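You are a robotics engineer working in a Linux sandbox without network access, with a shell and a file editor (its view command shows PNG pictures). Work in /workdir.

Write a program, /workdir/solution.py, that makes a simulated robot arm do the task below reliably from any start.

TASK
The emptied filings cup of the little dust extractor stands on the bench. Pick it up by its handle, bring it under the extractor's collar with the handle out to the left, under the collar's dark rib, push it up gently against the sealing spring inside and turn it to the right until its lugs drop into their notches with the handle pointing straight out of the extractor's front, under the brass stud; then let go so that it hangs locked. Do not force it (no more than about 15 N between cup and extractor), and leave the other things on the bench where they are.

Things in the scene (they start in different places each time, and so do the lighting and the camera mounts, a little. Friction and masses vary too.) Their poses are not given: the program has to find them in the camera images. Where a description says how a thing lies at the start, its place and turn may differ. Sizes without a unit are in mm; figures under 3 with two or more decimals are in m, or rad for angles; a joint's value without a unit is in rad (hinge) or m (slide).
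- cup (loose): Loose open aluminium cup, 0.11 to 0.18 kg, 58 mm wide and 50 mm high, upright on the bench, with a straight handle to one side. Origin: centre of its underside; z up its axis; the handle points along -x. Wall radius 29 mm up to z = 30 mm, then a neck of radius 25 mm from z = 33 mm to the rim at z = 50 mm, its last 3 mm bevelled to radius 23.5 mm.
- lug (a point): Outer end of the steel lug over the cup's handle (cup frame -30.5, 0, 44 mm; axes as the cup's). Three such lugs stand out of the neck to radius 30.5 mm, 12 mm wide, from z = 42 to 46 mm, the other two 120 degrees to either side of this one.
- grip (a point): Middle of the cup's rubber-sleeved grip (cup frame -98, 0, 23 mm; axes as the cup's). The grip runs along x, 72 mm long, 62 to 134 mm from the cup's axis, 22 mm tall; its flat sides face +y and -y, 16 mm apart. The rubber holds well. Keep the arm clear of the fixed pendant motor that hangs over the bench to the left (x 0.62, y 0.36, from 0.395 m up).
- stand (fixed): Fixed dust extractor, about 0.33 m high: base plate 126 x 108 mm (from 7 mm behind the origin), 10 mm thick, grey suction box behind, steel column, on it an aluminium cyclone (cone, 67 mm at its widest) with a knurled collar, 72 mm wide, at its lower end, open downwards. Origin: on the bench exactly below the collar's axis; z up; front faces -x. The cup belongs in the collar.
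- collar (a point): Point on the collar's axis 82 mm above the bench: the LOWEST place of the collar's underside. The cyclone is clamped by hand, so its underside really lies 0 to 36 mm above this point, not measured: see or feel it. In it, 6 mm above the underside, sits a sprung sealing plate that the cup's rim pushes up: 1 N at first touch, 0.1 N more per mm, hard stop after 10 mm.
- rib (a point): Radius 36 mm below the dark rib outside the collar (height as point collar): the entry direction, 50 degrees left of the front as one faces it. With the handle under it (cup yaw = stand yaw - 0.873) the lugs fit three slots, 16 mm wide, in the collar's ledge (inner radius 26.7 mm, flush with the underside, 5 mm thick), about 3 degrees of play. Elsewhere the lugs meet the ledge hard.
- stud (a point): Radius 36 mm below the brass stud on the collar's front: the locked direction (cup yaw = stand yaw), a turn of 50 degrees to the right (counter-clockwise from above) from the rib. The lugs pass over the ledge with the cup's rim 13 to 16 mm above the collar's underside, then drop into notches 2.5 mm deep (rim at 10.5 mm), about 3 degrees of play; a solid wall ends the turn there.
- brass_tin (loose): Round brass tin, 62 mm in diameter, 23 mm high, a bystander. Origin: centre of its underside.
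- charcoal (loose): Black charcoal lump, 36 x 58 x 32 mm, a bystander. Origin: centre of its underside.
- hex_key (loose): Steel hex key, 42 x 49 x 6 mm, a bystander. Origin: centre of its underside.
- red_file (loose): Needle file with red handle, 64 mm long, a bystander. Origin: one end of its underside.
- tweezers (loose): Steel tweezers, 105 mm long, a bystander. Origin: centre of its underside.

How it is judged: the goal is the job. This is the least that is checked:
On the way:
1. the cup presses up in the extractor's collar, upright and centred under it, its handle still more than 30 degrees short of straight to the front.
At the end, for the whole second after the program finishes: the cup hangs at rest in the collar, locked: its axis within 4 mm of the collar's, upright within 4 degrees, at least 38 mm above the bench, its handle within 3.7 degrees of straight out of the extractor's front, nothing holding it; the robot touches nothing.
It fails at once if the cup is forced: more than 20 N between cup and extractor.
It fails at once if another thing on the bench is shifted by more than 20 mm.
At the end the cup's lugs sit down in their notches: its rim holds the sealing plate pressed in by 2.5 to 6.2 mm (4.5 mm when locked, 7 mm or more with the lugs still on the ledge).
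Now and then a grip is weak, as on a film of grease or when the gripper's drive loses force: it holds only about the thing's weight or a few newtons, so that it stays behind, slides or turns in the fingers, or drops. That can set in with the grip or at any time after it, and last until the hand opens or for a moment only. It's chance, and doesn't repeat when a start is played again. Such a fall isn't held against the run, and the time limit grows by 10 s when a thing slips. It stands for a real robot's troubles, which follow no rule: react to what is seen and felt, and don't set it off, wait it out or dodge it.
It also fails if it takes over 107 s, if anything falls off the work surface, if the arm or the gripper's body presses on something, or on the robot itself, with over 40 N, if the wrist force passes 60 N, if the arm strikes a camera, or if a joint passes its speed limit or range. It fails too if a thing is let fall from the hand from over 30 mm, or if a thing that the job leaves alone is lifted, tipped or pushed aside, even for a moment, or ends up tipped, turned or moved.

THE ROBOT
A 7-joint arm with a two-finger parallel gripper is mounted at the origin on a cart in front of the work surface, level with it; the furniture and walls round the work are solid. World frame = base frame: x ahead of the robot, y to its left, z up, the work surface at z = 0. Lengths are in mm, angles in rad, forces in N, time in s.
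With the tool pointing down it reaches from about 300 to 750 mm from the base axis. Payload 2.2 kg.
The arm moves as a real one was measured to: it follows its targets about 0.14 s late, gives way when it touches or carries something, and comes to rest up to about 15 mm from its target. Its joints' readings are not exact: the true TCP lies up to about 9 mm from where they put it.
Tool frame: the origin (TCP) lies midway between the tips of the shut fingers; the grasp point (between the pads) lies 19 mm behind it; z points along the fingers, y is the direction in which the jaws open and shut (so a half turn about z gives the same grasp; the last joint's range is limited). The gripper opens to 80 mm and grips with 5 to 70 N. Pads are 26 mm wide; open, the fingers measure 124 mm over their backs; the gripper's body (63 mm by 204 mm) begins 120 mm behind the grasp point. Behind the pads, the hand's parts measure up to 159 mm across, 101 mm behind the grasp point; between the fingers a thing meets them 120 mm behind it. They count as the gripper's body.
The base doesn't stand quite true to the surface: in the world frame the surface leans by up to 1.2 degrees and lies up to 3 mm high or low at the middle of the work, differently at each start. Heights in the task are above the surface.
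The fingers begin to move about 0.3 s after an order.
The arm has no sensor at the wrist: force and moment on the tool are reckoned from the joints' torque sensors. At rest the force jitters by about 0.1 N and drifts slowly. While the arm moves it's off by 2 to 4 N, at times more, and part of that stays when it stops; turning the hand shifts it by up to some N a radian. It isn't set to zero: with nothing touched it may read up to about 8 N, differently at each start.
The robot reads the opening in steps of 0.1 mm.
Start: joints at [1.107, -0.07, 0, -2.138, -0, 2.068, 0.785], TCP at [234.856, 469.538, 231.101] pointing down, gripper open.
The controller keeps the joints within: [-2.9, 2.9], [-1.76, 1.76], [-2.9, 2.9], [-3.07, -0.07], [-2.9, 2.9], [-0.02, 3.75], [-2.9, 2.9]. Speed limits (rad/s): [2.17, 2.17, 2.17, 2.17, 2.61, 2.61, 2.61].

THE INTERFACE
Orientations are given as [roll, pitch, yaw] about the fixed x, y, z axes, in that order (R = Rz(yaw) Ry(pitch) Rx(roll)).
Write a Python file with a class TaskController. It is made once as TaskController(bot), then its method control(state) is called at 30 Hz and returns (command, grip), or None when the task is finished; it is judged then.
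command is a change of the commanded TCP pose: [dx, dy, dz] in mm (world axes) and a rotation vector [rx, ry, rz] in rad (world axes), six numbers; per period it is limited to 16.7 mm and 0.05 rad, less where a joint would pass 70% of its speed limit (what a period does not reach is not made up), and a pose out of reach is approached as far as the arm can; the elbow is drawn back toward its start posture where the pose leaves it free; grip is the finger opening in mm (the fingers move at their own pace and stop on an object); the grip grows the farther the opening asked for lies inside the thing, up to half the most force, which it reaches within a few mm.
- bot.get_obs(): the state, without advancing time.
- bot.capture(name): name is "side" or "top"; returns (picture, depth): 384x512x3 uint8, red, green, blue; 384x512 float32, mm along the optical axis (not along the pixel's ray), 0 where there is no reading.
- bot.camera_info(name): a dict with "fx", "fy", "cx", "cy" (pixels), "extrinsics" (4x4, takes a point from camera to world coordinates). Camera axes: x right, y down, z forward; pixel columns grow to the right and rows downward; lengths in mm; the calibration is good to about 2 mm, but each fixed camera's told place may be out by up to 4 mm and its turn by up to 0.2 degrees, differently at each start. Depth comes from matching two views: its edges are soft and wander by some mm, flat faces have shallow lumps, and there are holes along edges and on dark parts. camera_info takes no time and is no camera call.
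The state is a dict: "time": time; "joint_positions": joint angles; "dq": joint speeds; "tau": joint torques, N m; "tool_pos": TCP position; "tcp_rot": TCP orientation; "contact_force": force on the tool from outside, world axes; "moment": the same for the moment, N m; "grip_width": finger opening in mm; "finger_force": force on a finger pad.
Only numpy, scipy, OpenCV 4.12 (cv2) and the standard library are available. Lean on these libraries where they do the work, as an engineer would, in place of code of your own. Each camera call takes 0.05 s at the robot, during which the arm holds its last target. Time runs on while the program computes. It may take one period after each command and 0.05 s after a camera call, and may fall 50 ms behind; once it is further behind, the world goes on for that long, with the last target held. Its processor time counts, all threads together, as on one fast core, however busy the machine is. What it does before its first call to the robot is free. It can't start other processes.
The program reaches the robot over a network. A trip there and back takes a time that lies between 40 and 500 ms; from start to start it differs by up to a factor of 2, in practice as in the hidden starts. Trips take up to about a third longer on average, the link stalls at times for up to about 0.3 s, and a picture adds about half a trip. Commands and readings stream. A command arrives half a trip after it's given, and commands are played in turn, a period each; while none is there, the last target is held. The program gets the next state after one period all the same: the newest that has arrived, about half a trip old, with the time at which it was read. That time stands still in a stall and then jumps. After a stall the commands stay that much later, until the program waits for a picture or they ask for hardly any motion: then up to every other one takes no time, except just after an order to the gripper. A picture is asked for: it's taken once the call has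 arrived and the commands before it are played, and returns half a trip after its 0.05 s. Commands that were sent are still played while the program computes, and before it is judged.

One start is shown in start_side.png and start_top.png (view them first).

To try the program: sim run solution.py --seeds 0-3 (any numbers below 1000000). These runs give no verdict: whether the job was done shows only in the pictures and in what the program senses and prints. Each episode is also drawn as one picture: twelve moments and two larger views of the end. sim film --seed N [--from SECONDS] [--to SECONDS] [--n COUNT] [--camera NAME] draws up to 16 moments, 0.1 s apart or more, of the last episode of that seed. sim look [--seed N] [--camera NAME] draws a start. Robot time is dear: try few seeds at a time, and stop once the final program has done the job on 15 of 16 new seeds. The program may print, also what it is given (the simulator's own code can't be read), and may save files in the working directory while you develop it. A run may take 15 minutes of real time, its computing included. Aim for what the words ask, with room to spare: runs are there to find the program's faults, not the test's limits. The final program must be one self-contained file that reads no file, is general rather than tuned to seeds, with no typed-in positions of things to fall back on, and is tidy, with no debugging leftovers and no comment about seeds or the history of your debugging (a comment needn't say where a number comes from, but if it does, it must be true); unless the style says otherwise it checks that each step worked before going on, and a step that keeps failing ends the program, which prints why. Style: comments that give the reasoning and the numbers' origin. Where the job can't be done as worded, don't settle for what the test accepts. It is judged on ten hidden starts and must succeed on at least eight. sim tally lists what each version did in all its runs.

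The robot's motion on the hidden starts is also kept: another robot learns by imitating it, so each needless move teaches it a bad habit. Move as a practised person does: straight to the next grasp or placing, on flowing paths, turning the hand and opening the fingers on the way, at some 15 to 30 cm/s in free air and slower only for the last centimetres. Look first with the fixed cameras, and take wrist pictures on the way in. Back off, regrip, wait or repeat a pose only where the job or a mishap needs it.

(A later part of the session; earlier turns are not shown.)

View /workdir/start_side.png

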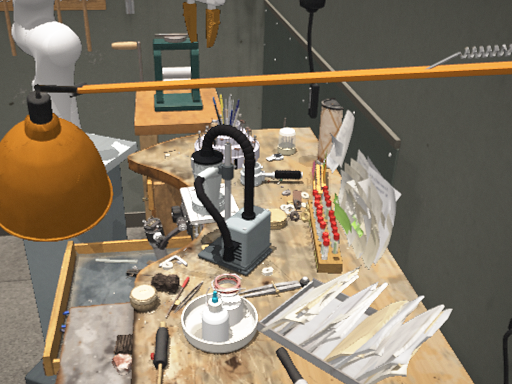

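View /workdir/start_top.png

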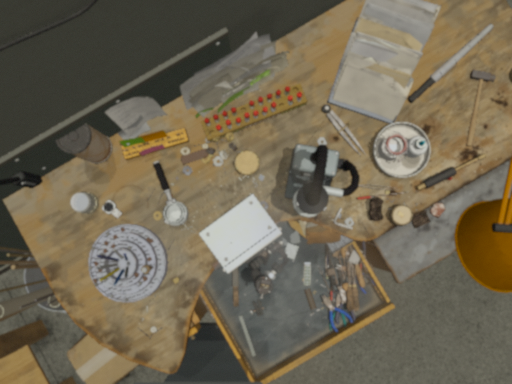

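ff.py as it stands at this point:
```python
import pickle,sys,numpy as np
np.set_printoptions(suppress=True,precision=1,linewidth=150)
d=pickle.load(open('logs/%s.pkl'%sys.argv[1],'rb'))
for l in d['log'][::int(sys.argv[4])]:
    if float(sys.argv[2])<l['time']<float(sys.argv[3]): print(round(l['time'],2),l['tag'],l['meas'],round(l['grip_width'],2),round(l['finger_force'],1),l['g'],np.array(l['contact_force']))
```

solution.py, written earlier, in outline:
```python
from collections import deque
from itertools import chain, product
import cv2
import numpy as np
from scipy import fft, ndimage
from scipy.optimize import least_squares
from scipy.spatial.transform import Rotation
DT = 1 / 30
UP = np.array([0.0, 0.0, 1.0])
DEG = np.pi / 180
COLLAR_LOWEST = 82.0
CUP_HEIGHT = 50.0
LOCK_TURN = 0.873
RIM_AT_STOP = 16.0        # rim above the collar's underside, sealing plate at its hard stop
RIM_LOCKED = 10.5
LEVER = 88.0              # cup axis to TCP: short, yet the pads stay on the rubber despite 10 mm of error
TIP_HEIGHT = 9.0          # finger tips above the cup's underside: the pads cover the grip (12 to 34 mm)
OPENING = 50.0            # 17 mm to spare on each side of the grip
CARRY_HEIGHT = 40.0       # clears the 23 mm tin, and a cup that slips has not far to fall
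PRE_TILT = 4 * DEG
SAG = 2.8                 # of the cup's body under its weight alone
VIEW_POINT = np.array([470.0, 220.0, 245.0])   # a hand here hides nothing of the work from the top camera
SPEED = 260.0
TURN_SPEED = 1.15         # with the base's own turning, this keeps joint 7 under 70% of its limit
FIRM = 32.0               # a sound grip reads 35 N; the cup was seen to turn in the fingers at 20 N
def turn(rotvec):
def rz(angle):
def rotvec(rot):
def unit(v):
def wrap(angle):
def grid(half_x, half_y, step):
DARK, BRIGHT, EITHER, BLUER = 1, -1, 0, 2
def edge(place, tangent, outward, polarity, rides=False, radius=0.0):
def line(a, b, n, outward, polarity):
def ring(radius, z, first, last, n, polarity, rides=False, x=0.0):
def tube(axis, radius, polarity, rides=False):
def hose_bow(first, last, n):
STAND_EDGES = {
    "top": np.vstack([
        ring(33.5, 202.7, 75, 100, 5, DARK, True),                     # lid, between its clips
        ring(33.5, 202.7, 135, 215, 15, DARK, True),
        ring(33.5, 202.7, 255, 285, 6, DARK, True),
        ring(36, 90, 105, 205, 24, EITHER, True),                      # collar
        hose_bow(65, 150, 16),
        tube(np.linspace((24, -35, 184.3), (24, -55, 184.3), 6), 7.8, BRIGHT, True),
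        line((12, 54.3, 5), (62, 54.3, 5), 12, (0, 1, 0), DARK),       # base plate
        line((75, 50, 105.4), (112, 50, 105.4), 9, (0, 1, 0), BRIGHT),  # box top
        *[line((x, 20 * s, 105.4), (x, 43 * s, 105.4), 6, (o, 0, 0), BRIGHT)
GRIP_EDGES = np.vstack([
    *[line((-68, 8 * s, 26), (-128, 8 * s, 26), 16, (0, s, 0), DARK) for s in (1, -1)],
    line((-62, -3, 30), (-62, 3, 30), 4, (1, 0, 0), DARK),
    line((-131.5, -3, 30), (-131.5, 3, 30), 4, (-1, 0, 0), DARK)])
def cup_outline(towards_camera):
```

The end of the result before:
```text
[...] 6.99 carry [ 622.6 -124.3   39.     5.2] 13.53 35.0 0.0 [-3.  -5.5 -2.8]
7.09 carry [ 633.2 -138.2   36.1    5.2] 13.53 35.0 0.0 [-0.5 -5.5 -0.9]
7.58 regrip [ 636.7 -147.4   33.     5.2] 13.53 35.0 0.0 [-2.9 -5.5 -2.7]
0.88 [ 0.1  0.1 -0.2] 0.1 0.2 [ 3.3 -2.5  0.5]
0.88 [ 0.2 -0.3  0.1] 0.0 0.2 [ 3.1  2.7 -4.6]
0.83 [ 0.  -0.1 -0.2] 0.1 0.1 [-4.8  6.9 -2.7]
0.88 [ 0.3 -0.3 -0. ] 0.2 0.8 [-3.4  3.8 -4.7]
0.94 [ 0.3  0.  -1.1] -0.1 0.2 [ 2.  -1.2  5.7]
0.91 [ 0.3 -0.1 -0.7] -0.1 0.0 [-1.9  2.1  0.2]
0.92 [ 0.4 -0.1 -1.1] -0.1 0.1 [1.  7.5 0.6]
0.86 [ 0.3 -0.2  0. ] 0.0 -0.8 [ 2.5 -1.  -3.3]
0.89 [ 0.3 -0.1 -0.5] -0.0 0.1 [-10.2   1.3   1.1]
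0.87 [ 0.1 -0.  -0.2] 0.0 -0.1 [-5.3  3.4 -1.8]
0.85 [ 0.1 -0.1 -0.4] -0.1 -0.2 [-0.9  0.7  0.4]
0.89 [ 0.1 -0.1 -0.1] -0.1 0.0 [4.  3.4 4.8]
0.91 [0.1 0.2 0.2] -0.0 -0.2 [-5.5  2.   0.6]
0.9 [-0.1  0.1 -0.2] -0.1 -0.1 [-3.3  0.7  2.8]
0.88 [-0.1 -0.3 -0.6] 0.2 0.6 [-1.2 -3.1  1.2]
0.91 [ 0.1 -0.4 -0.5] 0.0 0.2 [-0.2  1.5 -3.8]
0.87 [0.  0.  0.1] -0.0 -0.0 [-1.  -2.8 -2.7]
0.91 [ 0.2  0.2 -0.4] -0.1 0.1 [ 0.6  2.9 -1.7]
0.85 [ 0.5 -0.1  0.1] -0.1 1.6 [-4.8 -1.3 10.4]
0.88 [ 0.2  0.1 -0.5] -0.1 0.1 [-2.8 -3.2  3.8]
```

```bash
cd /workdir; sim run solution.py --seeds 104-107
```

```text
seed 104: ran (19.41 s, 0.37 s of it while the program computed)
  peaks (forces smoothed over 0.04 s; joint_speed as a share of its limit): {'wrist_N': 6.5, 'joint_speed': 0.39}
  printed:
    likeliest cup: (588, 32), yaw 256 deg, match 0.81, fit 0.99
    cup seen [-0.6 -0.5 -2.2] mm from its expected place, fit 0.93
    stopped with the rim at 17.6 mm
    lowered: rim at 9.3 mm, hand held up by 5.4 mm
    grip seen -0.5 mm from its locked height, fit 0.83
    the cup hangs locked
seed 105: ran (19.08 s, 0.28 s of it while the program computed)
  peaks (forces smoothed over 0.04 s; joint_speed as a share of its limit): {'wrist_N': 5.36, 'joint_speed': 0.42}
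  printed:
    likeliest cup: (597, 81), yaw 258 deg, match 0.83, fit 1.00
    cup seen [ 2.5  1.9 -4.5] mm from its expected place, fit 1.00
    stopped with the rim at 16.8 mm
    lowered: rim at 8.5 mm, hand held up by 5.5 mm
    grip seen +1.5 mm from its locked height, fit 0.92
    the cup hangs locked
seed 106: ran (22.6 s, 0.39 s of it while the program computed)
  peaks (forces smoothed over 0.04 s; joint_speed as a share of its limit): {'wrist_N': 5.86, 'joint_speed': 0.54}
  printed:
    likeliest cup: (614, 135), yaw 129 deg, match 0.86, fit 1.00
    cup seen [ 0.4 -1.6 -3.7] mm from its expected place, fit 0.91
    stopped with the rim at 19.7 mm
    lowered: rim at 10.5 mm, hand held up by 4.5 mm
    grip seen -0.8 mm from its locked height, fit 0.96
    the cup hangs locked
seed 107: ran (22.33 s, 0.52 s of it while the program computed)
  peaks (forces smoothed over 0.04 s; joint_speed as a share of its limit): {'wrist_N': 6.26, 'joint_speed': 0.49}
  printed:
    likeliest cup: (685, 39), yaw 104 deg, match 0.79, fit 0.92
    cup seen [-2.7  5.4 -6.5] mm from its expected place, fit 0.98
    stopped with the rim at 18.7 mm
    lowered: rim at 10.7 mm, hand held up by 5.7 mm
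    grip seen -0.9 mm from its locked height, fit 0.92
    the cup hangs locked
seed 104 drawn, picture: /workdir/pics/film_68_104.png
seed 105 drawn, picture: /workdir/pics/film_68_105.png
seed 106 drawn, picture: /workdir/pics/film_68_106.png
seed 107 drawn, picture: /workdir/pics/film_68_107.png
4 run
```

```bash
cd /workdir; sim run solution.py --seeds 108-111
```

View /workdir/pics/film_68_107.png

```text
seed 108: ran (22.32 s, 0.22 s of it while the program computed)
  peaks (forces smoothed over 0.04 s; joint_speed as a share of its limit): {'wrist_N': 5.88, 'joint_speed': 0.45}
  printed:
    likeliest cup: (649, 49), yaw 270 deg, match 0.82, fit 0.94
    5.3 s: the grip lost its force; setting the cup down to take it anew
    cup seen [2.5 1.6 0.1] mm from its expected place, fit 0.93
    cup seen [ 4.   0.4 -1.7] mm from its expected place, fit 0.93
    stopped with the rim at 15.7 mm
    lowered: rim at 6.2 mm, hand held up by 4.3 mm
    grip seen -0.5 mm from its locked height, fit 1.00
    the cup hangs locked
seed 109: ran (20.0 s, 0.27 s of it while the program computed)
  peaks (forces smoothed over 0.04 s; joint_speed as a share of its limit): {'wrist_N': 6.24, 'joint_speed': 0.54}
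  printed:
    likeliest cup: (610, -16), yaw 235 deg, match 0.83, fit 1.00
    cup seen [ 0.  -0.1 -1.5] mm from its expected place, fit 0.73
    stopped with the rim at 13.2 mm
    lowered: rim at 3.9 mm, hand held up by 4.7 mm
    grip seen +0.7 mm from its locked height, fit 0.96
    the cup hangs locked
seed 110: ran (19.46 s, 0.21 s of it while the program computed)
  peaks (forces smoothed over 0.04 s; joint_speed as a share of its limit): {'wrist_N': 6.34, 'joint_speed': 0.43}
  printed:
    likeliest cup: (617, -24), yaw 266 deg, match 0.83, fit 1.00
    cup seen [-0.3  3.6 -2.5] mm from its expected place, fit 1.00
    stopped with the rim at 16.6 mm
    lowered: rim at 7.9 mm, hand held up by 5.1 mm
    grip seen -2.2 mm from its locked height, fit 0.92
    the cup hangs locked
seed 111: ran (26.57 s, 0.33 s of it while the program computed)
  peaks (forces smoothed over 0.04 s; joint_speed as a share of its limit): {'wrist_N': 5.91, 'joint_speed': 0.43}
  printed:
    likeliest cup: (664, 87), yaw 49 deg, match 0.82, fit 0.99
    5.5 s: the grip lost its force; setting the cup down to take it anew
    cup seen [0. 0. 0.] mm from its expected place, fit 0.00
    8.9 s: the grip lost its force; setting the cup down to take it anew
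    cup seen [0. 0. 0.] mm from its expected place, fit 0.00
    cup seen [ 1.6  0.4 -6.2] mm from its expected place, fit 1.00
    stopped with the rim at 18.1 mm
    lowered: rim at 8.6 mm, hand held up by 4.3 mm
    grip seen -0.3 mm from its locked height, fit 1.00
    the cup hangs locked
seed 108 drawn, picture: /workdir/pics/film_72_108.png
seed 109 drawn, picture: /workdir/pics/film_72_109.png
seed 110 drawn, picture: /workdir/pics/film_72_110.png
seed 111 drawn, picture: /workdir/pics/film_72_111.png
4 run
```

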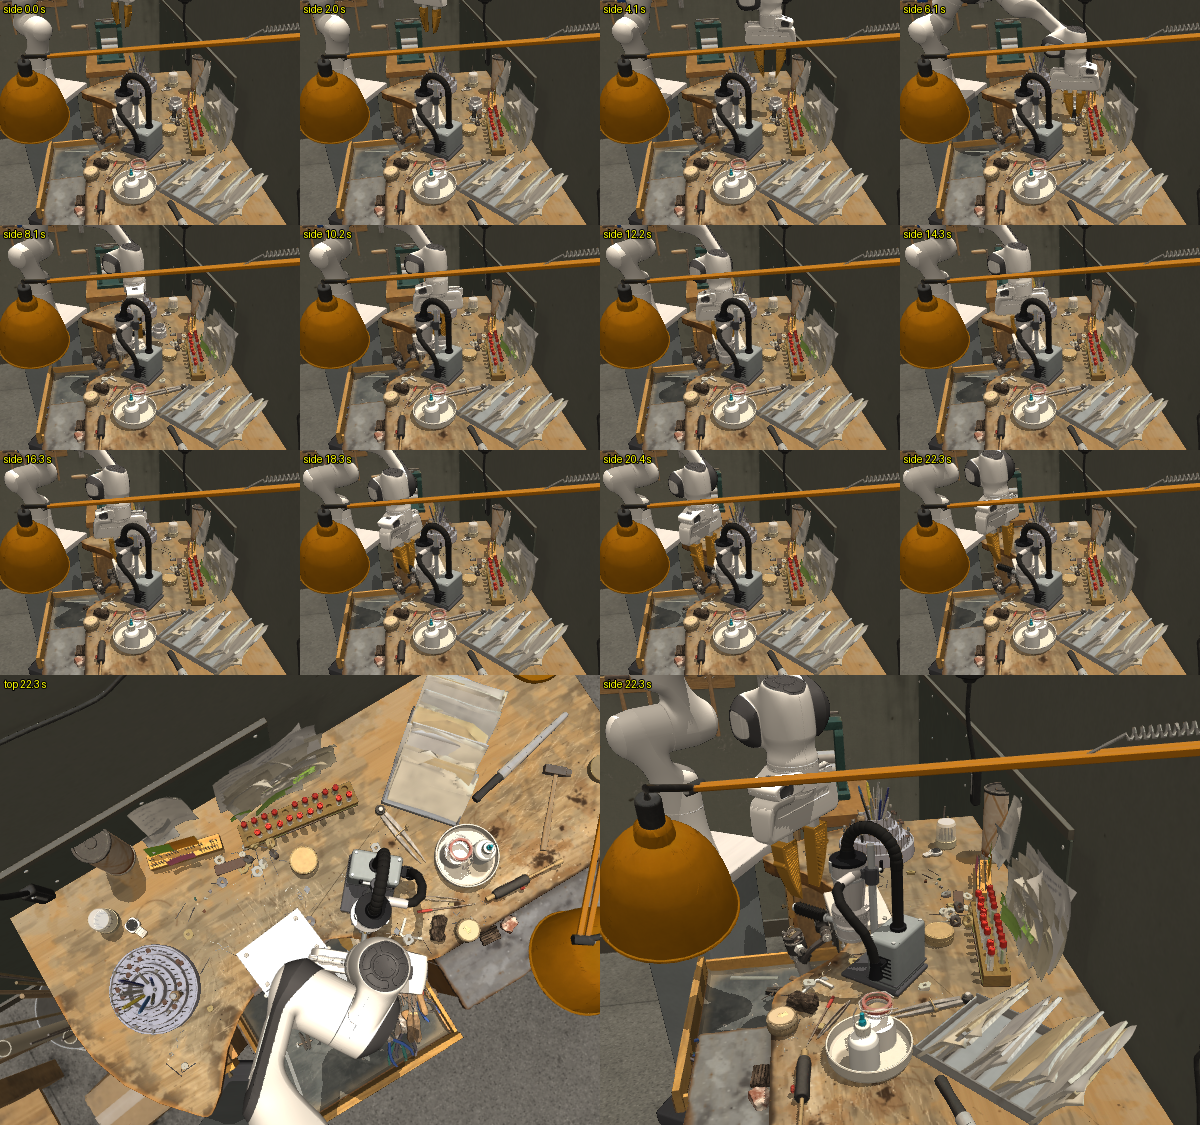

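```bash
cd /workdir; sim run solution.py --seeds 112-115
```

```text
seed 112: ran (20.95 s, 0.3 s of it while the program computed)
  peaks (forces smoothed over 0.04 s; joint_speed as a share of its limit): {'wrist_N': 5.82, 'joint_speed': 0.45}
  printed:
    likeliest cup: (586, 82), yaw 43 deg, match 0.81, fit 0.98
    cup seen [-0.9  5.8 -1.9] mm from its expected place, fit 1.00
    stopped with the rim at 19.6 mm
    lowered: rim at 11.2 mm, hand held up by 5.6 mm
    grip seen +0.4 mm from its locked height, fit 0.96
    the cup hangs locked
seed 113: ran (22.05 s, 0.33 s of it while the program computed)
  peaks (forces smoothed over 0.04 s; joint_speed as a share of its limit): {'wrist_N': 6.21, 'joint_speed': 0.5}
  printed:
    likeliest cup: (595, 35), yaw 99 deg, match 0.80, fit 1.00
    cup seen [ 0.2  5.5 -6.4] mm from its expected place, fit 1.00
    stopped with the rim at 18.4 mm
    lowered: rim at 9.7 mm, hand held up by 5.1 mm
    grip seen -0.8 mm from its locked height, fit 0.96
    the cup hangs locked
seed 114: ran (21.51 s, 0.36 s of it while the program computed)
  peaks (forces smoothed over 0.04 s; joint_speed as a share of its limit): {'wrist_N': 8.47, 'joint_speed': 0.58}
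  printed:
    likeliest cup: (574, 17), yaw 218 deg, match 0.85, fit 1.00
    cup seen [-2.8  7.7 -4.1] mm from its expected place, fit 0.93
    stopped with the rim at 5.6 mm
    stopped with the rim at 18.5 mm
    lowered: rim at 10.4 mm, hand held up by 5.1 mm
    grip seen -0.6 mm from its locked height, fit 1.00
    the cup hangs locked
seed 115: ran (21.5 s, 0.28 s of it while the program computed)
  peaks (forces smoothed over 0.04 s; joint_speed as a share of its limit): {'wrist_N': 7.06, 'joint_speed': 0.48}
  printed:
    likeliest cup: (586, 58), yaw 117 deg, match 0.81, fit 0.94
    cup seen [ -1.1   5.4 -10.3] mm from its expected place, fit 1.00
    stopped with the rim at 17.1 mm
    lowered: rim at 8.5 mm, hand held up by 5.3 mm
    grip seen +0.5 mm from its locked height, fit 0.79
    the cup hangs locked
seed 112 drawn, picture: /workdir/pics/film_76_112.png
seed 113 drawn, picture: /workdir/pics/film_76_113.png
seed 114 drawn, picture: /workdir/pics/film_76_114.png
seed 115 drawn, picture: /workdir/pics/film_76_115.png
4 run
```

```bash
cd /workdir; sim run solution.py --seeds 116-119; sim tally | tail -30
```

```text
seed 116: ran (21.31 s, 0.28 s of it while the program computed)
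  peaks (forces smoothed over 0.04 s; joint_speed as a share of its limit): {'wrist_N': 6.64, 'joint_speed': 0.46}
  printed:
    likeliest cup: (667, 21), yaw 50 deg, match 0.78, fit 1.00
    cup seen [-2.5  2.4 -4.6] mm from its expected place, fit 0.98
    stopped with the rim at 18.3 mm
    lowered: rim at 9.3 mm, hand held up by 4.9 mm
    grip seen +0.5 mm from its locked height, fit 1.00
    the cup hangs locked
seed 117: ran (20.72 s, 0.31 s of it while the program computed)
  peaks (forces smoothed over 0.04 s; joint_speed as a share of its limit): {'wrist_N': 5.93, 'joint_speed': 0.44}
  printed:
    likeliest cup: (626, 143), yaw 65 deg, match 0.86, fit 1.00
    cup seen [-1.7  4.8  0.5] mm from its expected place, fit 1.00
    stopped with the rim at 18.7 mm
    lowered: rim at 10.1 mm, hand held up by 5.2 mm
    grip seen +0.7 mm from its locked height, fit 1.00
    the cup hangs locked
seed 118: ran (22.87 s, 0.29 s of it while the program computed)
  peaks (forces smoothed over 0.04 s; joint_speed as a share of its limit): {'wrist_N': 7.08, 'joint_speed': 0.4}
  printed:
    likeliest cup: (674, -1), yaw 301 deg, match 0.85, fit 0.96
    cup seen [ 1.  -1.7 -0.2] mm from its expected place, fit 0.89
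    stopped with the rim at 1.0 mm
    stopped with the rim at 4.9 mm
    stopped with the rim at 7.7 mm
    stopped with the rim at 16.7 mm
    lowered: rim at 8.3 mm, hand held up by 5.4 mm
    grip seen -0.3 mm from its locked height, fit 0.96
    the cup hangs locked
seed 119: ran (19.15 s, 0.37 s of it while the program computed)
  peaks (forces smoothed over 0.04 s; joint_speed as a share of its limit): {'wrist_N': 5.52, 'joint_speed': 0.52}
  printed:
    likeliest cup: (638, -20), yaw 248 deg, match 0.86, fit 1.00
    cup seen [ 3.1  1.4 -1. ] mm from its expected place, fit 0.86
    stopped with the rim at 17.3 mm
    lowered: rim at 8.3 mm, hand held up by 4.9 mm
    grip seen +1.5 mm from its locked height, fit 0.96
    the cup hangs locked
seed 116 drawn, picture: /workdir/pics/film_80_116.png
seed 117 drawn, picture: /workdir/pics/film_80_117.png
seed 118 drawn, picture: /workdir/pics/film_80_118.png
seed 119 drawn, picture: /workdir/pics/film_80_119.png
4 run
versions 1-10: 48 runs
version 11, f21.py: 1 runs, on seeds 21; peak wrist force 6 N, highest fall 0 mm, largest shift of a thing to be left alone 0 mm
version 12, f22.py: 1 runs, on seeds 22; peak wrist force 5 N, highest fall 0 mm, largest shift of a thing to be left alone 0 mm
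version 13, f23.py: 1 runs, on seeds 23; peak wrist force 3 N, highest fall 20 mm, largest shift of a thing to be left alone 0 mm
version 14, f24.py: 1 runs, on seeds 24; peak wrist force 6 N, highest fall 0 mm, largest shift of a thing to be left alone 0 mm
version 15, f25.py: 1 runs, on seeds 25; peak wrist force 5 N, highest fall 0 mm, largest shift of a thing to be left alone 0 mm
version 16, f23.py: 3 runs, on seeds 23; peak wrist force 6 N, highest fall 15 mm, largest shift of a thing to be left alone 0 mm
version 17, f26.py: 1 runs, on seeds 26; peak wrist force 6 N, highest fall 26 mm, largest shift of a thing to be left alone 0 mm
version 18, f27.py: 1 runs, on seeds 27; peak wrist force 7 N, highest fall 0 mm, largest shift of a thing to be left alone 0 mm
version 19, f23.py: 1 runs, on seeds 23; peak wrist force 6 N, highest fall 15 mm, largest shift of a thing to be left alone 0 mm
version 20, solution.py: 4 runs, on seeds 100-103; peak wrist force 7 N, highest fall 0 mm, largest shift of a thing to be left alone 0 mm
version 21, f101.py: 1 runs, on seeds 101; peak wrist force 6 N, highest fall 0 mm, largest shift of a thing to be left alone 0 mm
version 22, solution.py as it stands: 16 runs, on seeds 104-119; peak wrist force 8 N, highest fall 0 mm, largest shift of a thing to be left alone 13 mm
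```

```bash
cd /workdir; sim tally --help 2>&1 | head -20; sim tally | head -12; for s in $(seq 104 119); do sim film --seed $s --n 2 --camera top; done
```

```text
usage: sim tally [-h] [program]

positional arguments:
  program

options:
  -h, --help  show this help message and exit
versions 1-10: 48 runs
version 11, f21.py: 1 runs, on seeds 21; peak wrist force 6 N, highest fall 0 mm, largest shift of a thing to be left alone 0 mm
version 12, f22.py: 1 runs, on seeds 22; peak wrist force 5 N, highest fall 0 mm, largest shift of a thing to be left alone 0 mm
version 13, f23.py: 1 runs, on seeds 23; peak wrist force 3 N, highest fall 20 mm, largest shift of a thing to be left alone 0 mm
version 14, f24.py: 1 runs, on seeds 24; peak wrist force 6 N, highest fall 0 mm, largest shift of a thing to be left alone 0 mm
version 15, f25.py: 1 runs, on seeds 25; peak wrist force 5 N, highest fall 0 mm, largest shift of a thing to be left alone 0 mm
version 16, f23.py: 3 runs, on seeds 23; peak wrist force 6 N, highest fall 15 mm, largest shift of a thing to be left alone 0 mm
version 17, f26.py: 1 runs, on seeds 26; peak wrist force 6 N, highest fall 26 mm, largest shift of a thing to be left alone 0 mm
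version 18, f27.py: 1 runs, on seeds 27; peak wrist force 7 N, highest fall 0 mm, largest shift of a thing to be left alone 0 mm
version 19, f23.py: 1 runs, on seeds 23; peak wrist force 6 N, highest fall 15 mm, largest shift of a thing to be left alone 0 mm
version 20, solution.py: 4 runs, on seeds 100-103; peak wrist force 7 N, highest fall 0 mm, largest shift of a thing to be left alone 0 mm
version 21, f101.py: 1 runs, on seeds 101; peak wrist force 6 N, highest fall 0 mm, largest shift of a thing to be left alone 0 mm
picture: /workdir/pics/part_3_104.png
picture: /workdir/pics/part_4_105.png
picture: /workdir/pics/part_5_106.png
picture: /workdir/pics/part_6_107.png
picture: /workdir/pics/part_7_108.png
picture: /workdir/pics/part_8_109.png
picture: /workdir/pics/part_9_110.png
picture: /workdir/pics/part_10_111.png
picture: /workdir/pics/part_11_112.png
picture: /workdir/pics/part_12_113.png
picture: /workdir/pics/part_13_114.png
picture: /workdir/pics/part_14_115.png
picture: /workdir/pics/part_15_116.png
picture: /workdir/pics/part_16_117.png
picture: /workdir/pics/part_17_118.png
picture: /workdir/pics/part_18_119.png
```

```bash
cd /workdir; cat > df.py <<'E'
import cv2,numpy as np,glob,sys
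T=[]
for s in range(int(sys.argv[1]),int(sys.argv[2])+1):
    f=sorted(glob.glob('pics/part_*_%d.png'%s),key=lambda f:int(f.split('_')[1]))[-1];a=cv2.imread(f);h,w=a.shape[:2]
    A,B=(a[:,:w//2],a[:,w//2:]) if w>1.5*h and w<3.2*h else (a[:,:w//4],a[:,w//4:w//2])
    d=cv2.resize(cv2.addWeighted(A,1,B,-1,128),(600,450))[100:320,150:500].copy();d=cv2.resize(d,(490,308));cv2.putText(d,str(s),(5,20),0,.7,(0,255,255),2);T.append(d)
print(a.shape)
while len(T)%4:T.append(T[0]*0)
cv2.imwrite('t.png',np.vstack([np.hstack(T[i:i+4]) for i in range(0,len(T),4)]))
E
python df.py 104 119
```

View /workdir/t.png

```text
(450, 1200, 3)
```

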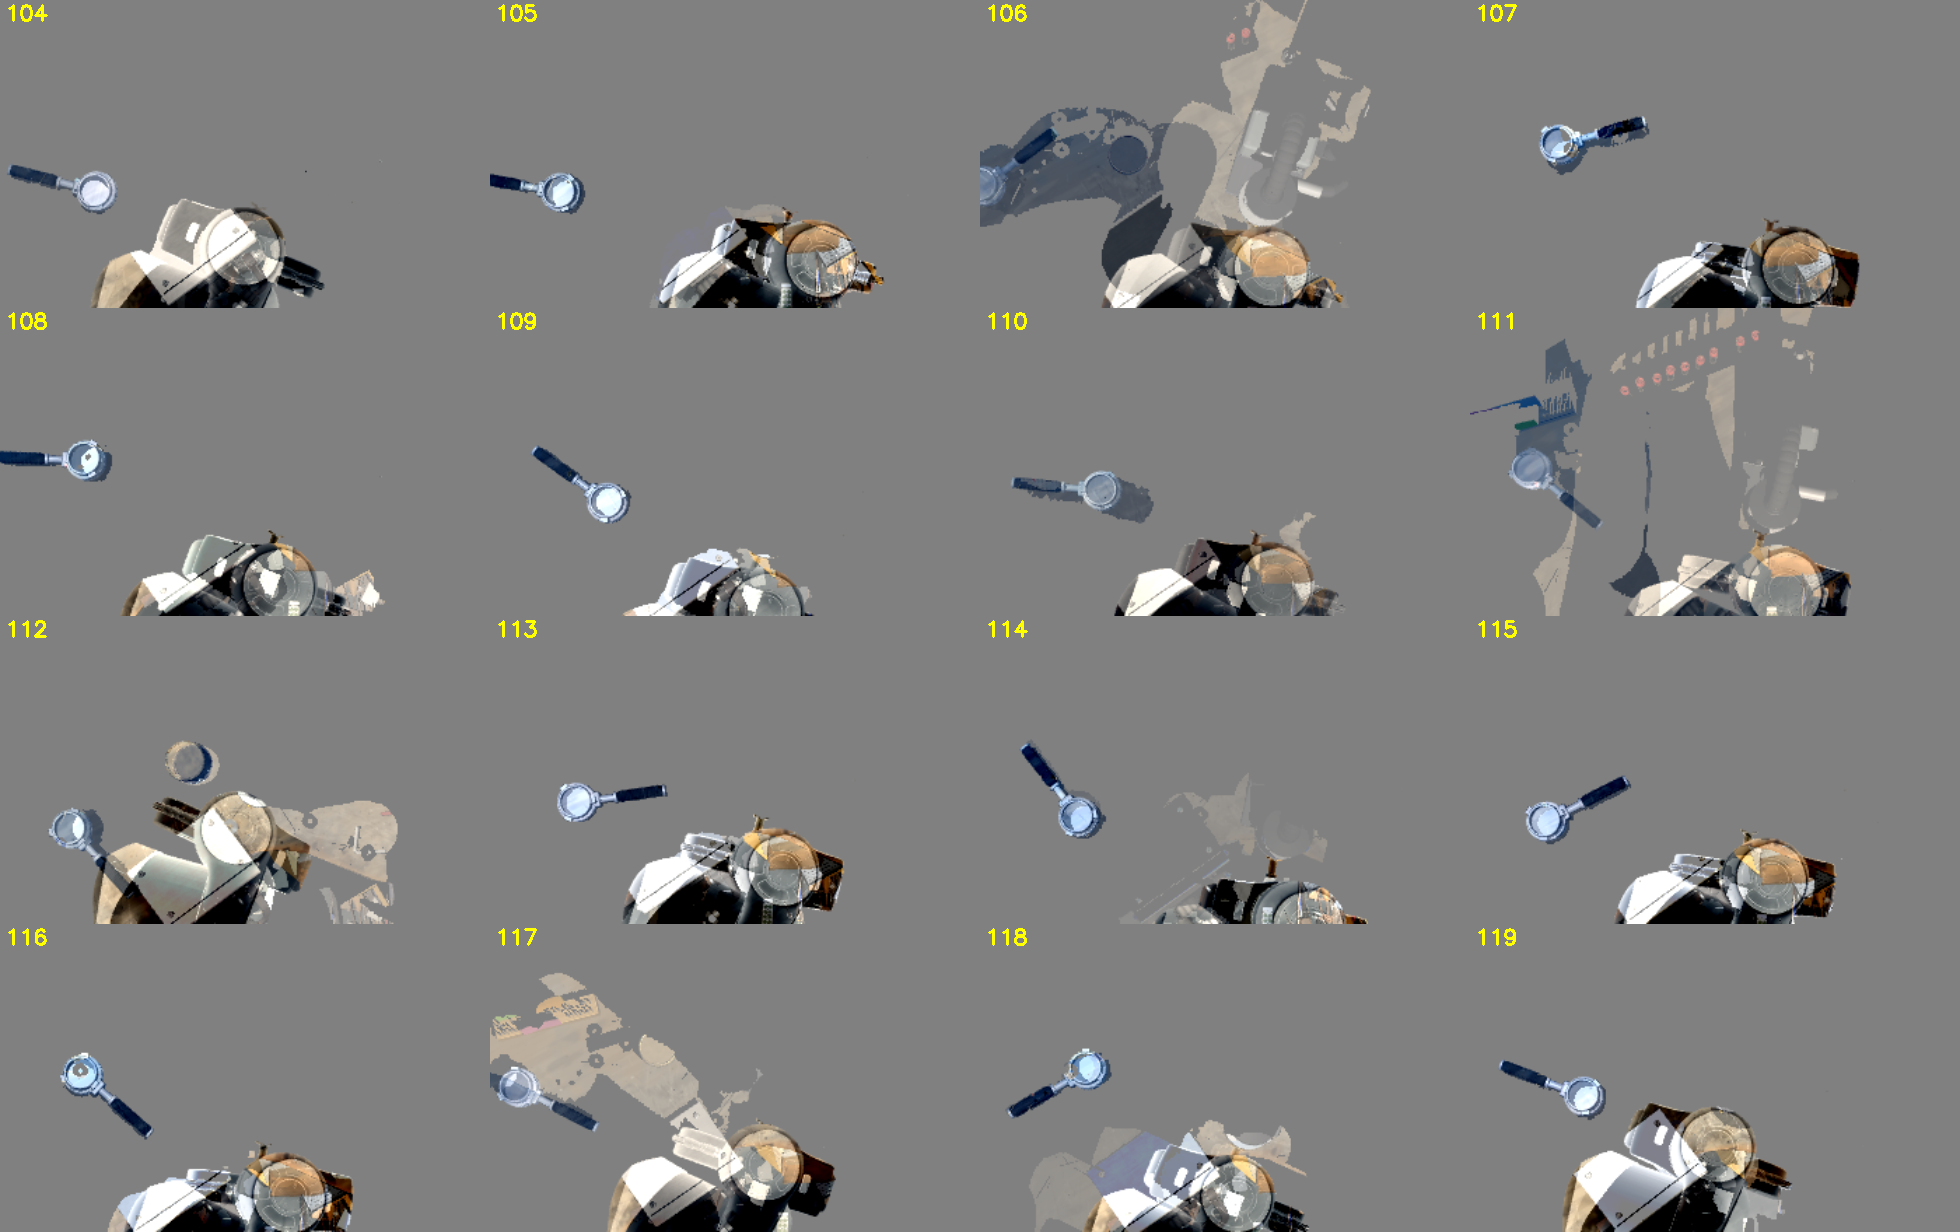

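```bash
cd /workdir; sim film --seed 112 --from 5 --to 11 --n 16 --camera top | tee /tmp/o; cp $(cut -d' ' -f2 /tmp/o) a.png; sim film --seed 112 --from 5 --to 11 --n 16 --camera side | tee /tmp/o; cp $(cut -d' ' -f2 /tmp/o) b.png; sim run trial.py --seeds 112; sim tally | tail -1
```

View /workdir/a.png

View /workdir/b.png

```text
picture: /workdir/pics/part_19_112.png
picture: /workdir/pics/part_20_112.png
seed 112: ran (20.91 s, 0.26 s of it while the program computed)
  peaks (forces smoothed over 0.04 s; joint_speed as a share of its limit): {'wrist_N': 5.69, 'joint_speed': 0.45}
  printed:
    likeliest cup: (586, 82), yaw 43 deg, match 0.81, fit 0.98
    cup seen [-0.9  5.8  0.1] mm from its expected place, fit 1.00
    stopped with the rim at 19.4 mm
    lowered: rim at 11.1 mm, hand held up by 5.6 mm
    grip seen +0.5 mm from its locked height, fit 0.96
    the cup hangs locked
    logs/3975.pkl cpu [0.0014 0.0041 0.4034] delay 0.125
seed 112 drawn, picture: /workdir/pics/film_81_112.png
1 run
version 23, trial.py: 1 runs, on seeds 112; peak wrist force 6 N, highest fall 0 mm, largest shift of a thing to be left alone 13 mm
```

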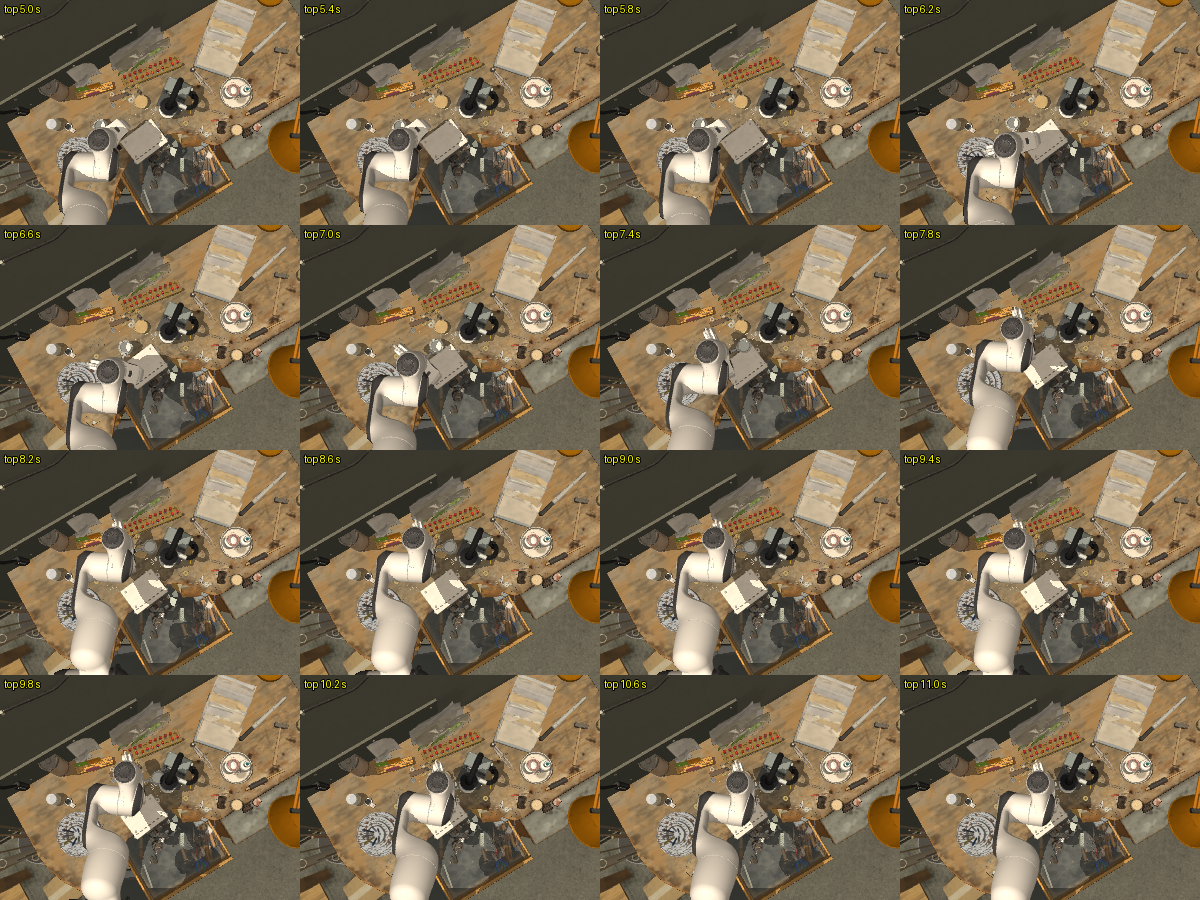

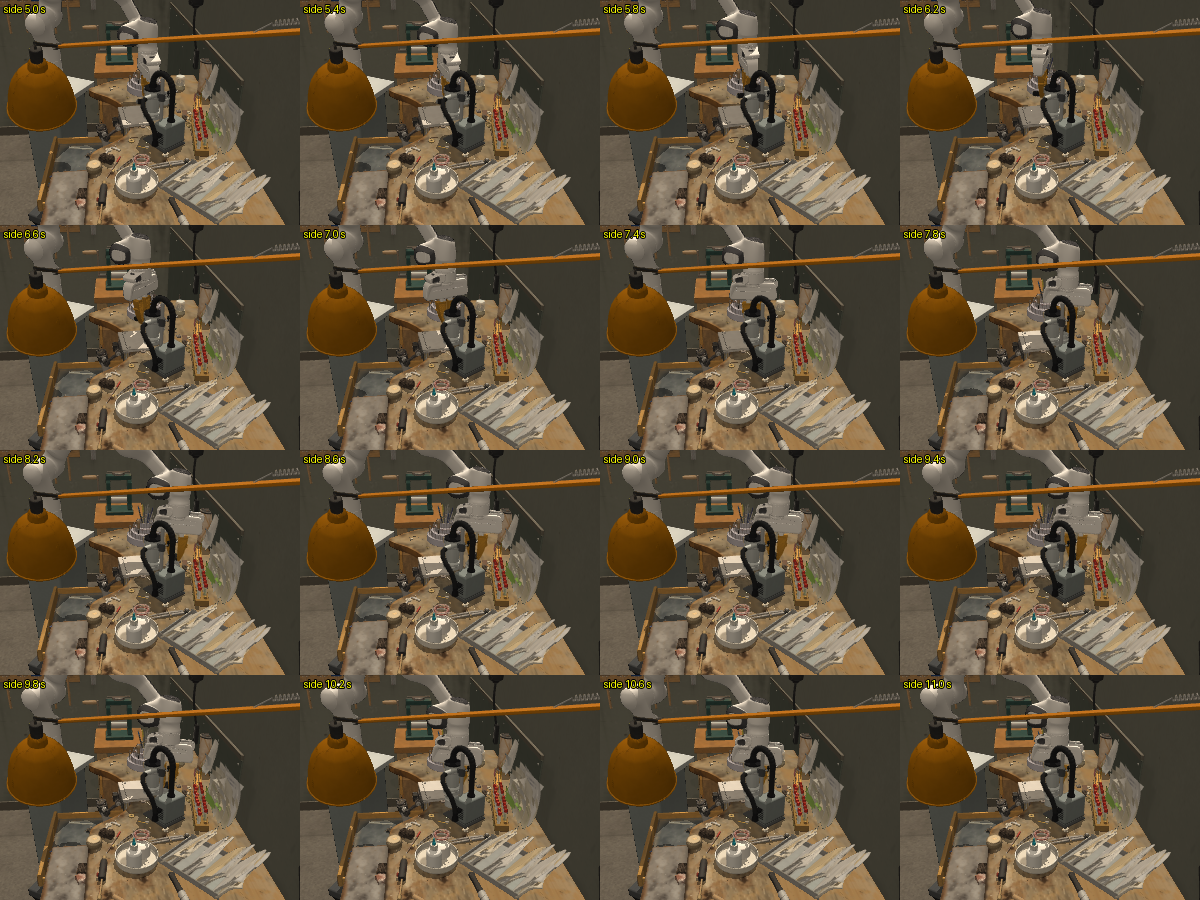

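```bash
cd /workdir; cat > rm.py <<'E'
import pickle,sys
from solution import *
T=[]
for f in sys.argv[1:]:
    o=pickle.load(open('logs/%s.pkl'%f,'rb'));v=View.__new__(View);v.__dict__.update(o['pics'][0][1])
    b=Bench(v);s=Stand.__new__(Stand);s.__dict__.update(o['stand']);cup=find_cup(b,.5);r=Room(b,cup);spot=r.look_spot(s)
    print(s.underside,s.axis,s.yaw,spot,Bench.read(r.to_loose,spot[None]))
    S=8
    col=v.sample(v.project(b.at(b.X,b.Y,20.))).clip(0,255).astype('u1')[...,::-1]
    h=cv2.applyColorMap((r.heights*6).clip(0,255).astype('u1'),cv2.COLORMAP_JET)
    row=[]
    for a in (col,h):
        a=cv2.resize(a,None,fx=S,fy=S,interpolation=cv2.INTER_NEAREST if a is h else cv2.INTER_CUBIC)
        m=cv2.resize((r.to_loose==0).astype('u1'),None,fx=S,fy=S,interpolation=0);cv2.drawContours(a,cv2.findContours(m,1,1)[0],-1,(255,0,255))
        px=lambda p:(int(((p[1]+480)/4+.5)*S),int(((p[0]-280)/4+.5)*S))
        for l in [l for l in o['log'] if l['tag'] in('carry','insert')][::4]:
            cv2.circle(a,px(l['meas']),58,(255,255,255));cv2.circle(a,px(tcp_xy(l['meas'])),4,(0,0,0),-1)
        row.append(a[350:1050,300:1200][::-1,::-1])
    T.append(np.hstack(row))
cv2.imwrite('t.png',np.vstack(T))
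E
python rm.py 3975; python ff.py 3975 7 11 3
```

View /workdir/t.png

```text
likeliest cup: (586, 82), yaw 43 deg, match 0.81, fit 0.98
85.23268425755191 [ 644.89867974 -204.6858271 ] -0.4474806872291574 [ 705.67743533 -138.1314277 ] [20.64669351]
7.09 carry [605.  -93.5  37.3  -0.9] 14.04 34.6 0.0 [ 0.9 -1.4 -3. ]
7.17 carry [ 605.4 -100.5   37.2   -1. ] 14.04 34.6 0.0 [-0.1 -2.5 -2.7]
7.28 carry [ 606.2 -108.5   36.8   -1.1] 14.04 34.6 0.0 [-0.7 -3.1 -3.1]
7.38 carry [ 608.5 -114.5   36.2   -1.2] 14.04 34.6 0.0 [ 0.4 -2.2 -3. ]
7.48 carry [ 616.2 -120.6   36.1   -1.3] 14.04 34.6 0.0 [ 0.1 -2.3 -2. ]
7.59 carry [ 633.4 -128.8   36.    -1.3] 14.04 34.6 0.0 [-0.8 -3.4 -3.9]
7.69 carry [ 654.7 -135.    35.3   -1.3] 14.04 34.6 0.0 [-0.  -4.7 -1.3]
7.79 carry [ 678.  -136.6   33.6   -1.3] 14.04 34.6 0.0 [-1.4 -2.6 -3.6]
7.88 carry [ 695.9 -136.5   31.4   -1.3] 14.04 34.6 0.0 [-0.  -1.9 -1.7]
7.99 carry [ 707.  -136.6   29.1   -1.3] 14.04 34.6 0.0 [ 0.4 -2.4 -1.7]
8.08 carry [ 707.7 -136.9   28.5   -1.3] 14.04 34.6 0.0 [-1.1 -3.1 -2.4]
8.18 carry [ 706.6 -137.4   28.8   -1.3] 14.04 34.6 0.0 [-2.  -2.5 -3.4]
8.29 carry [ 706.2 -137.8   30.1   -1.3] 14.04 34.6 0.0 [-0.2 -1.8 -3.7]
8.38 carry [ 705.8 -137.8   31.8   -1.3] 14.04 34.6 0.0 [ 0.6 -2.1 -4.2]
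8.49 carry [ 705.8 -137.7   33.9   -1.3] 14.04 34.6 0.0 [ 0.5 -1.2 -3.7]
8.58 carry [ 706.  -137.8   35.    -1.3] 14.04 34.6 0.0 [ 0.4 -1.5 -3.1]
8.68 insert [ 704.2 -132.1   33.6   -1.3] 14.04 34.6 0.0 [ 0.9 -1.5 -2.7]
9.07 insert [ 704.1 -132.1   33.4   -1.3] 14.04 34.6 0.0 [-0.  -2.2 -1.9]
9.18 insert [ 704.2 -132.1   33.5   -1.3] 14.04 34.6 0.0 [ 0.3 -1.3 -1.1]
9.28 insert [ 704.4 -132.4   33.5   -1.3] 14.04 34.6 0.0 [-0.3 -1.  -1.7]
9.37 insert [ 703.6 -134.6   31.7   -1.3] 14.04 34.6 0.0 [-0.1 -2.1 -0.5]
9.46 insert [ 698.6 -140.2   27.    -1.3] 14.04 34.6 0.0 [ 1.6 -0.6 -2. ]
9.57 insert [ 692.  -148.9   21.7   -1.3] 13.84 34.9 0.0 [-0.8 -0.8  2.5]
9.67 insert [ 688.4 -155.3   23.5   -1.3] 13.94 34.9 0.0 [ 1.  -2.  -1.2]
9.78 insert [ 678.2 -166.3   23.8   -1.3] 13.94 34.9 0.0 [ 2.1 -2.7 -3. ]
9.87 insert [ 667.7 -177.2   23.2   -1.3] 13.94 34.9 0.0 [ 0.6 -2.2 -3.2]
9.97 insert [ 657.2 -188.3   22.1   -1.3] 13.94 34.9 0.0 [ 0.1 -1.4 -3.8]
10.07 insert [ 648.8 -198.5   20.9   -1.3] 13.94 34.9 0.0 [ 1.3 -2.4 -2.3]
10.17 insert [ 645.1 -203.6   20.7   -1.3] 13.94 34.9 0.0 [ 0.3 -3.8 -2.3]
10.27 insert [ 645.3 -204.3   20.9   -1.3] 13.94 34.9 0.0 [ 0.7 -1.4 -2.9]
10.37 push [ 646.1 -202.8   20.8   -1.3] 13.94 34.9 0.0 [ 0.5 -1.5 -2.1]
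10.47 push [ 646.3 -202.7   20.8   -1.3] 13.94 34.9 0.0 [ 0.2 -1.  -3. ]
10.57 push [ 646.  -203.4   20.7   -1.3] 13.94 34.9 0.0 [ 0.5 -1.1 -2.7]
10.67 push [ 645.8 -204.6   20.9   -1.3] 13.94 34.9 0.0 [ 1.  -1.6 -3.6]
10.78 push [ 645.1 -205.3   21.8   -1.3] 13.94 34.9 0.0 [-0.  -2.1 -3.5]
10.88 push [ 644.7 -205.2   23.5   -1.3] 13.94 34.9 0.0 [ 0.3 -1.1 -3.1]
10.97 push [ 644.7 -204.9   25.1   -1.3] 13.94 34.9 0.0 [ 1.1 -2.  -3.1]
```

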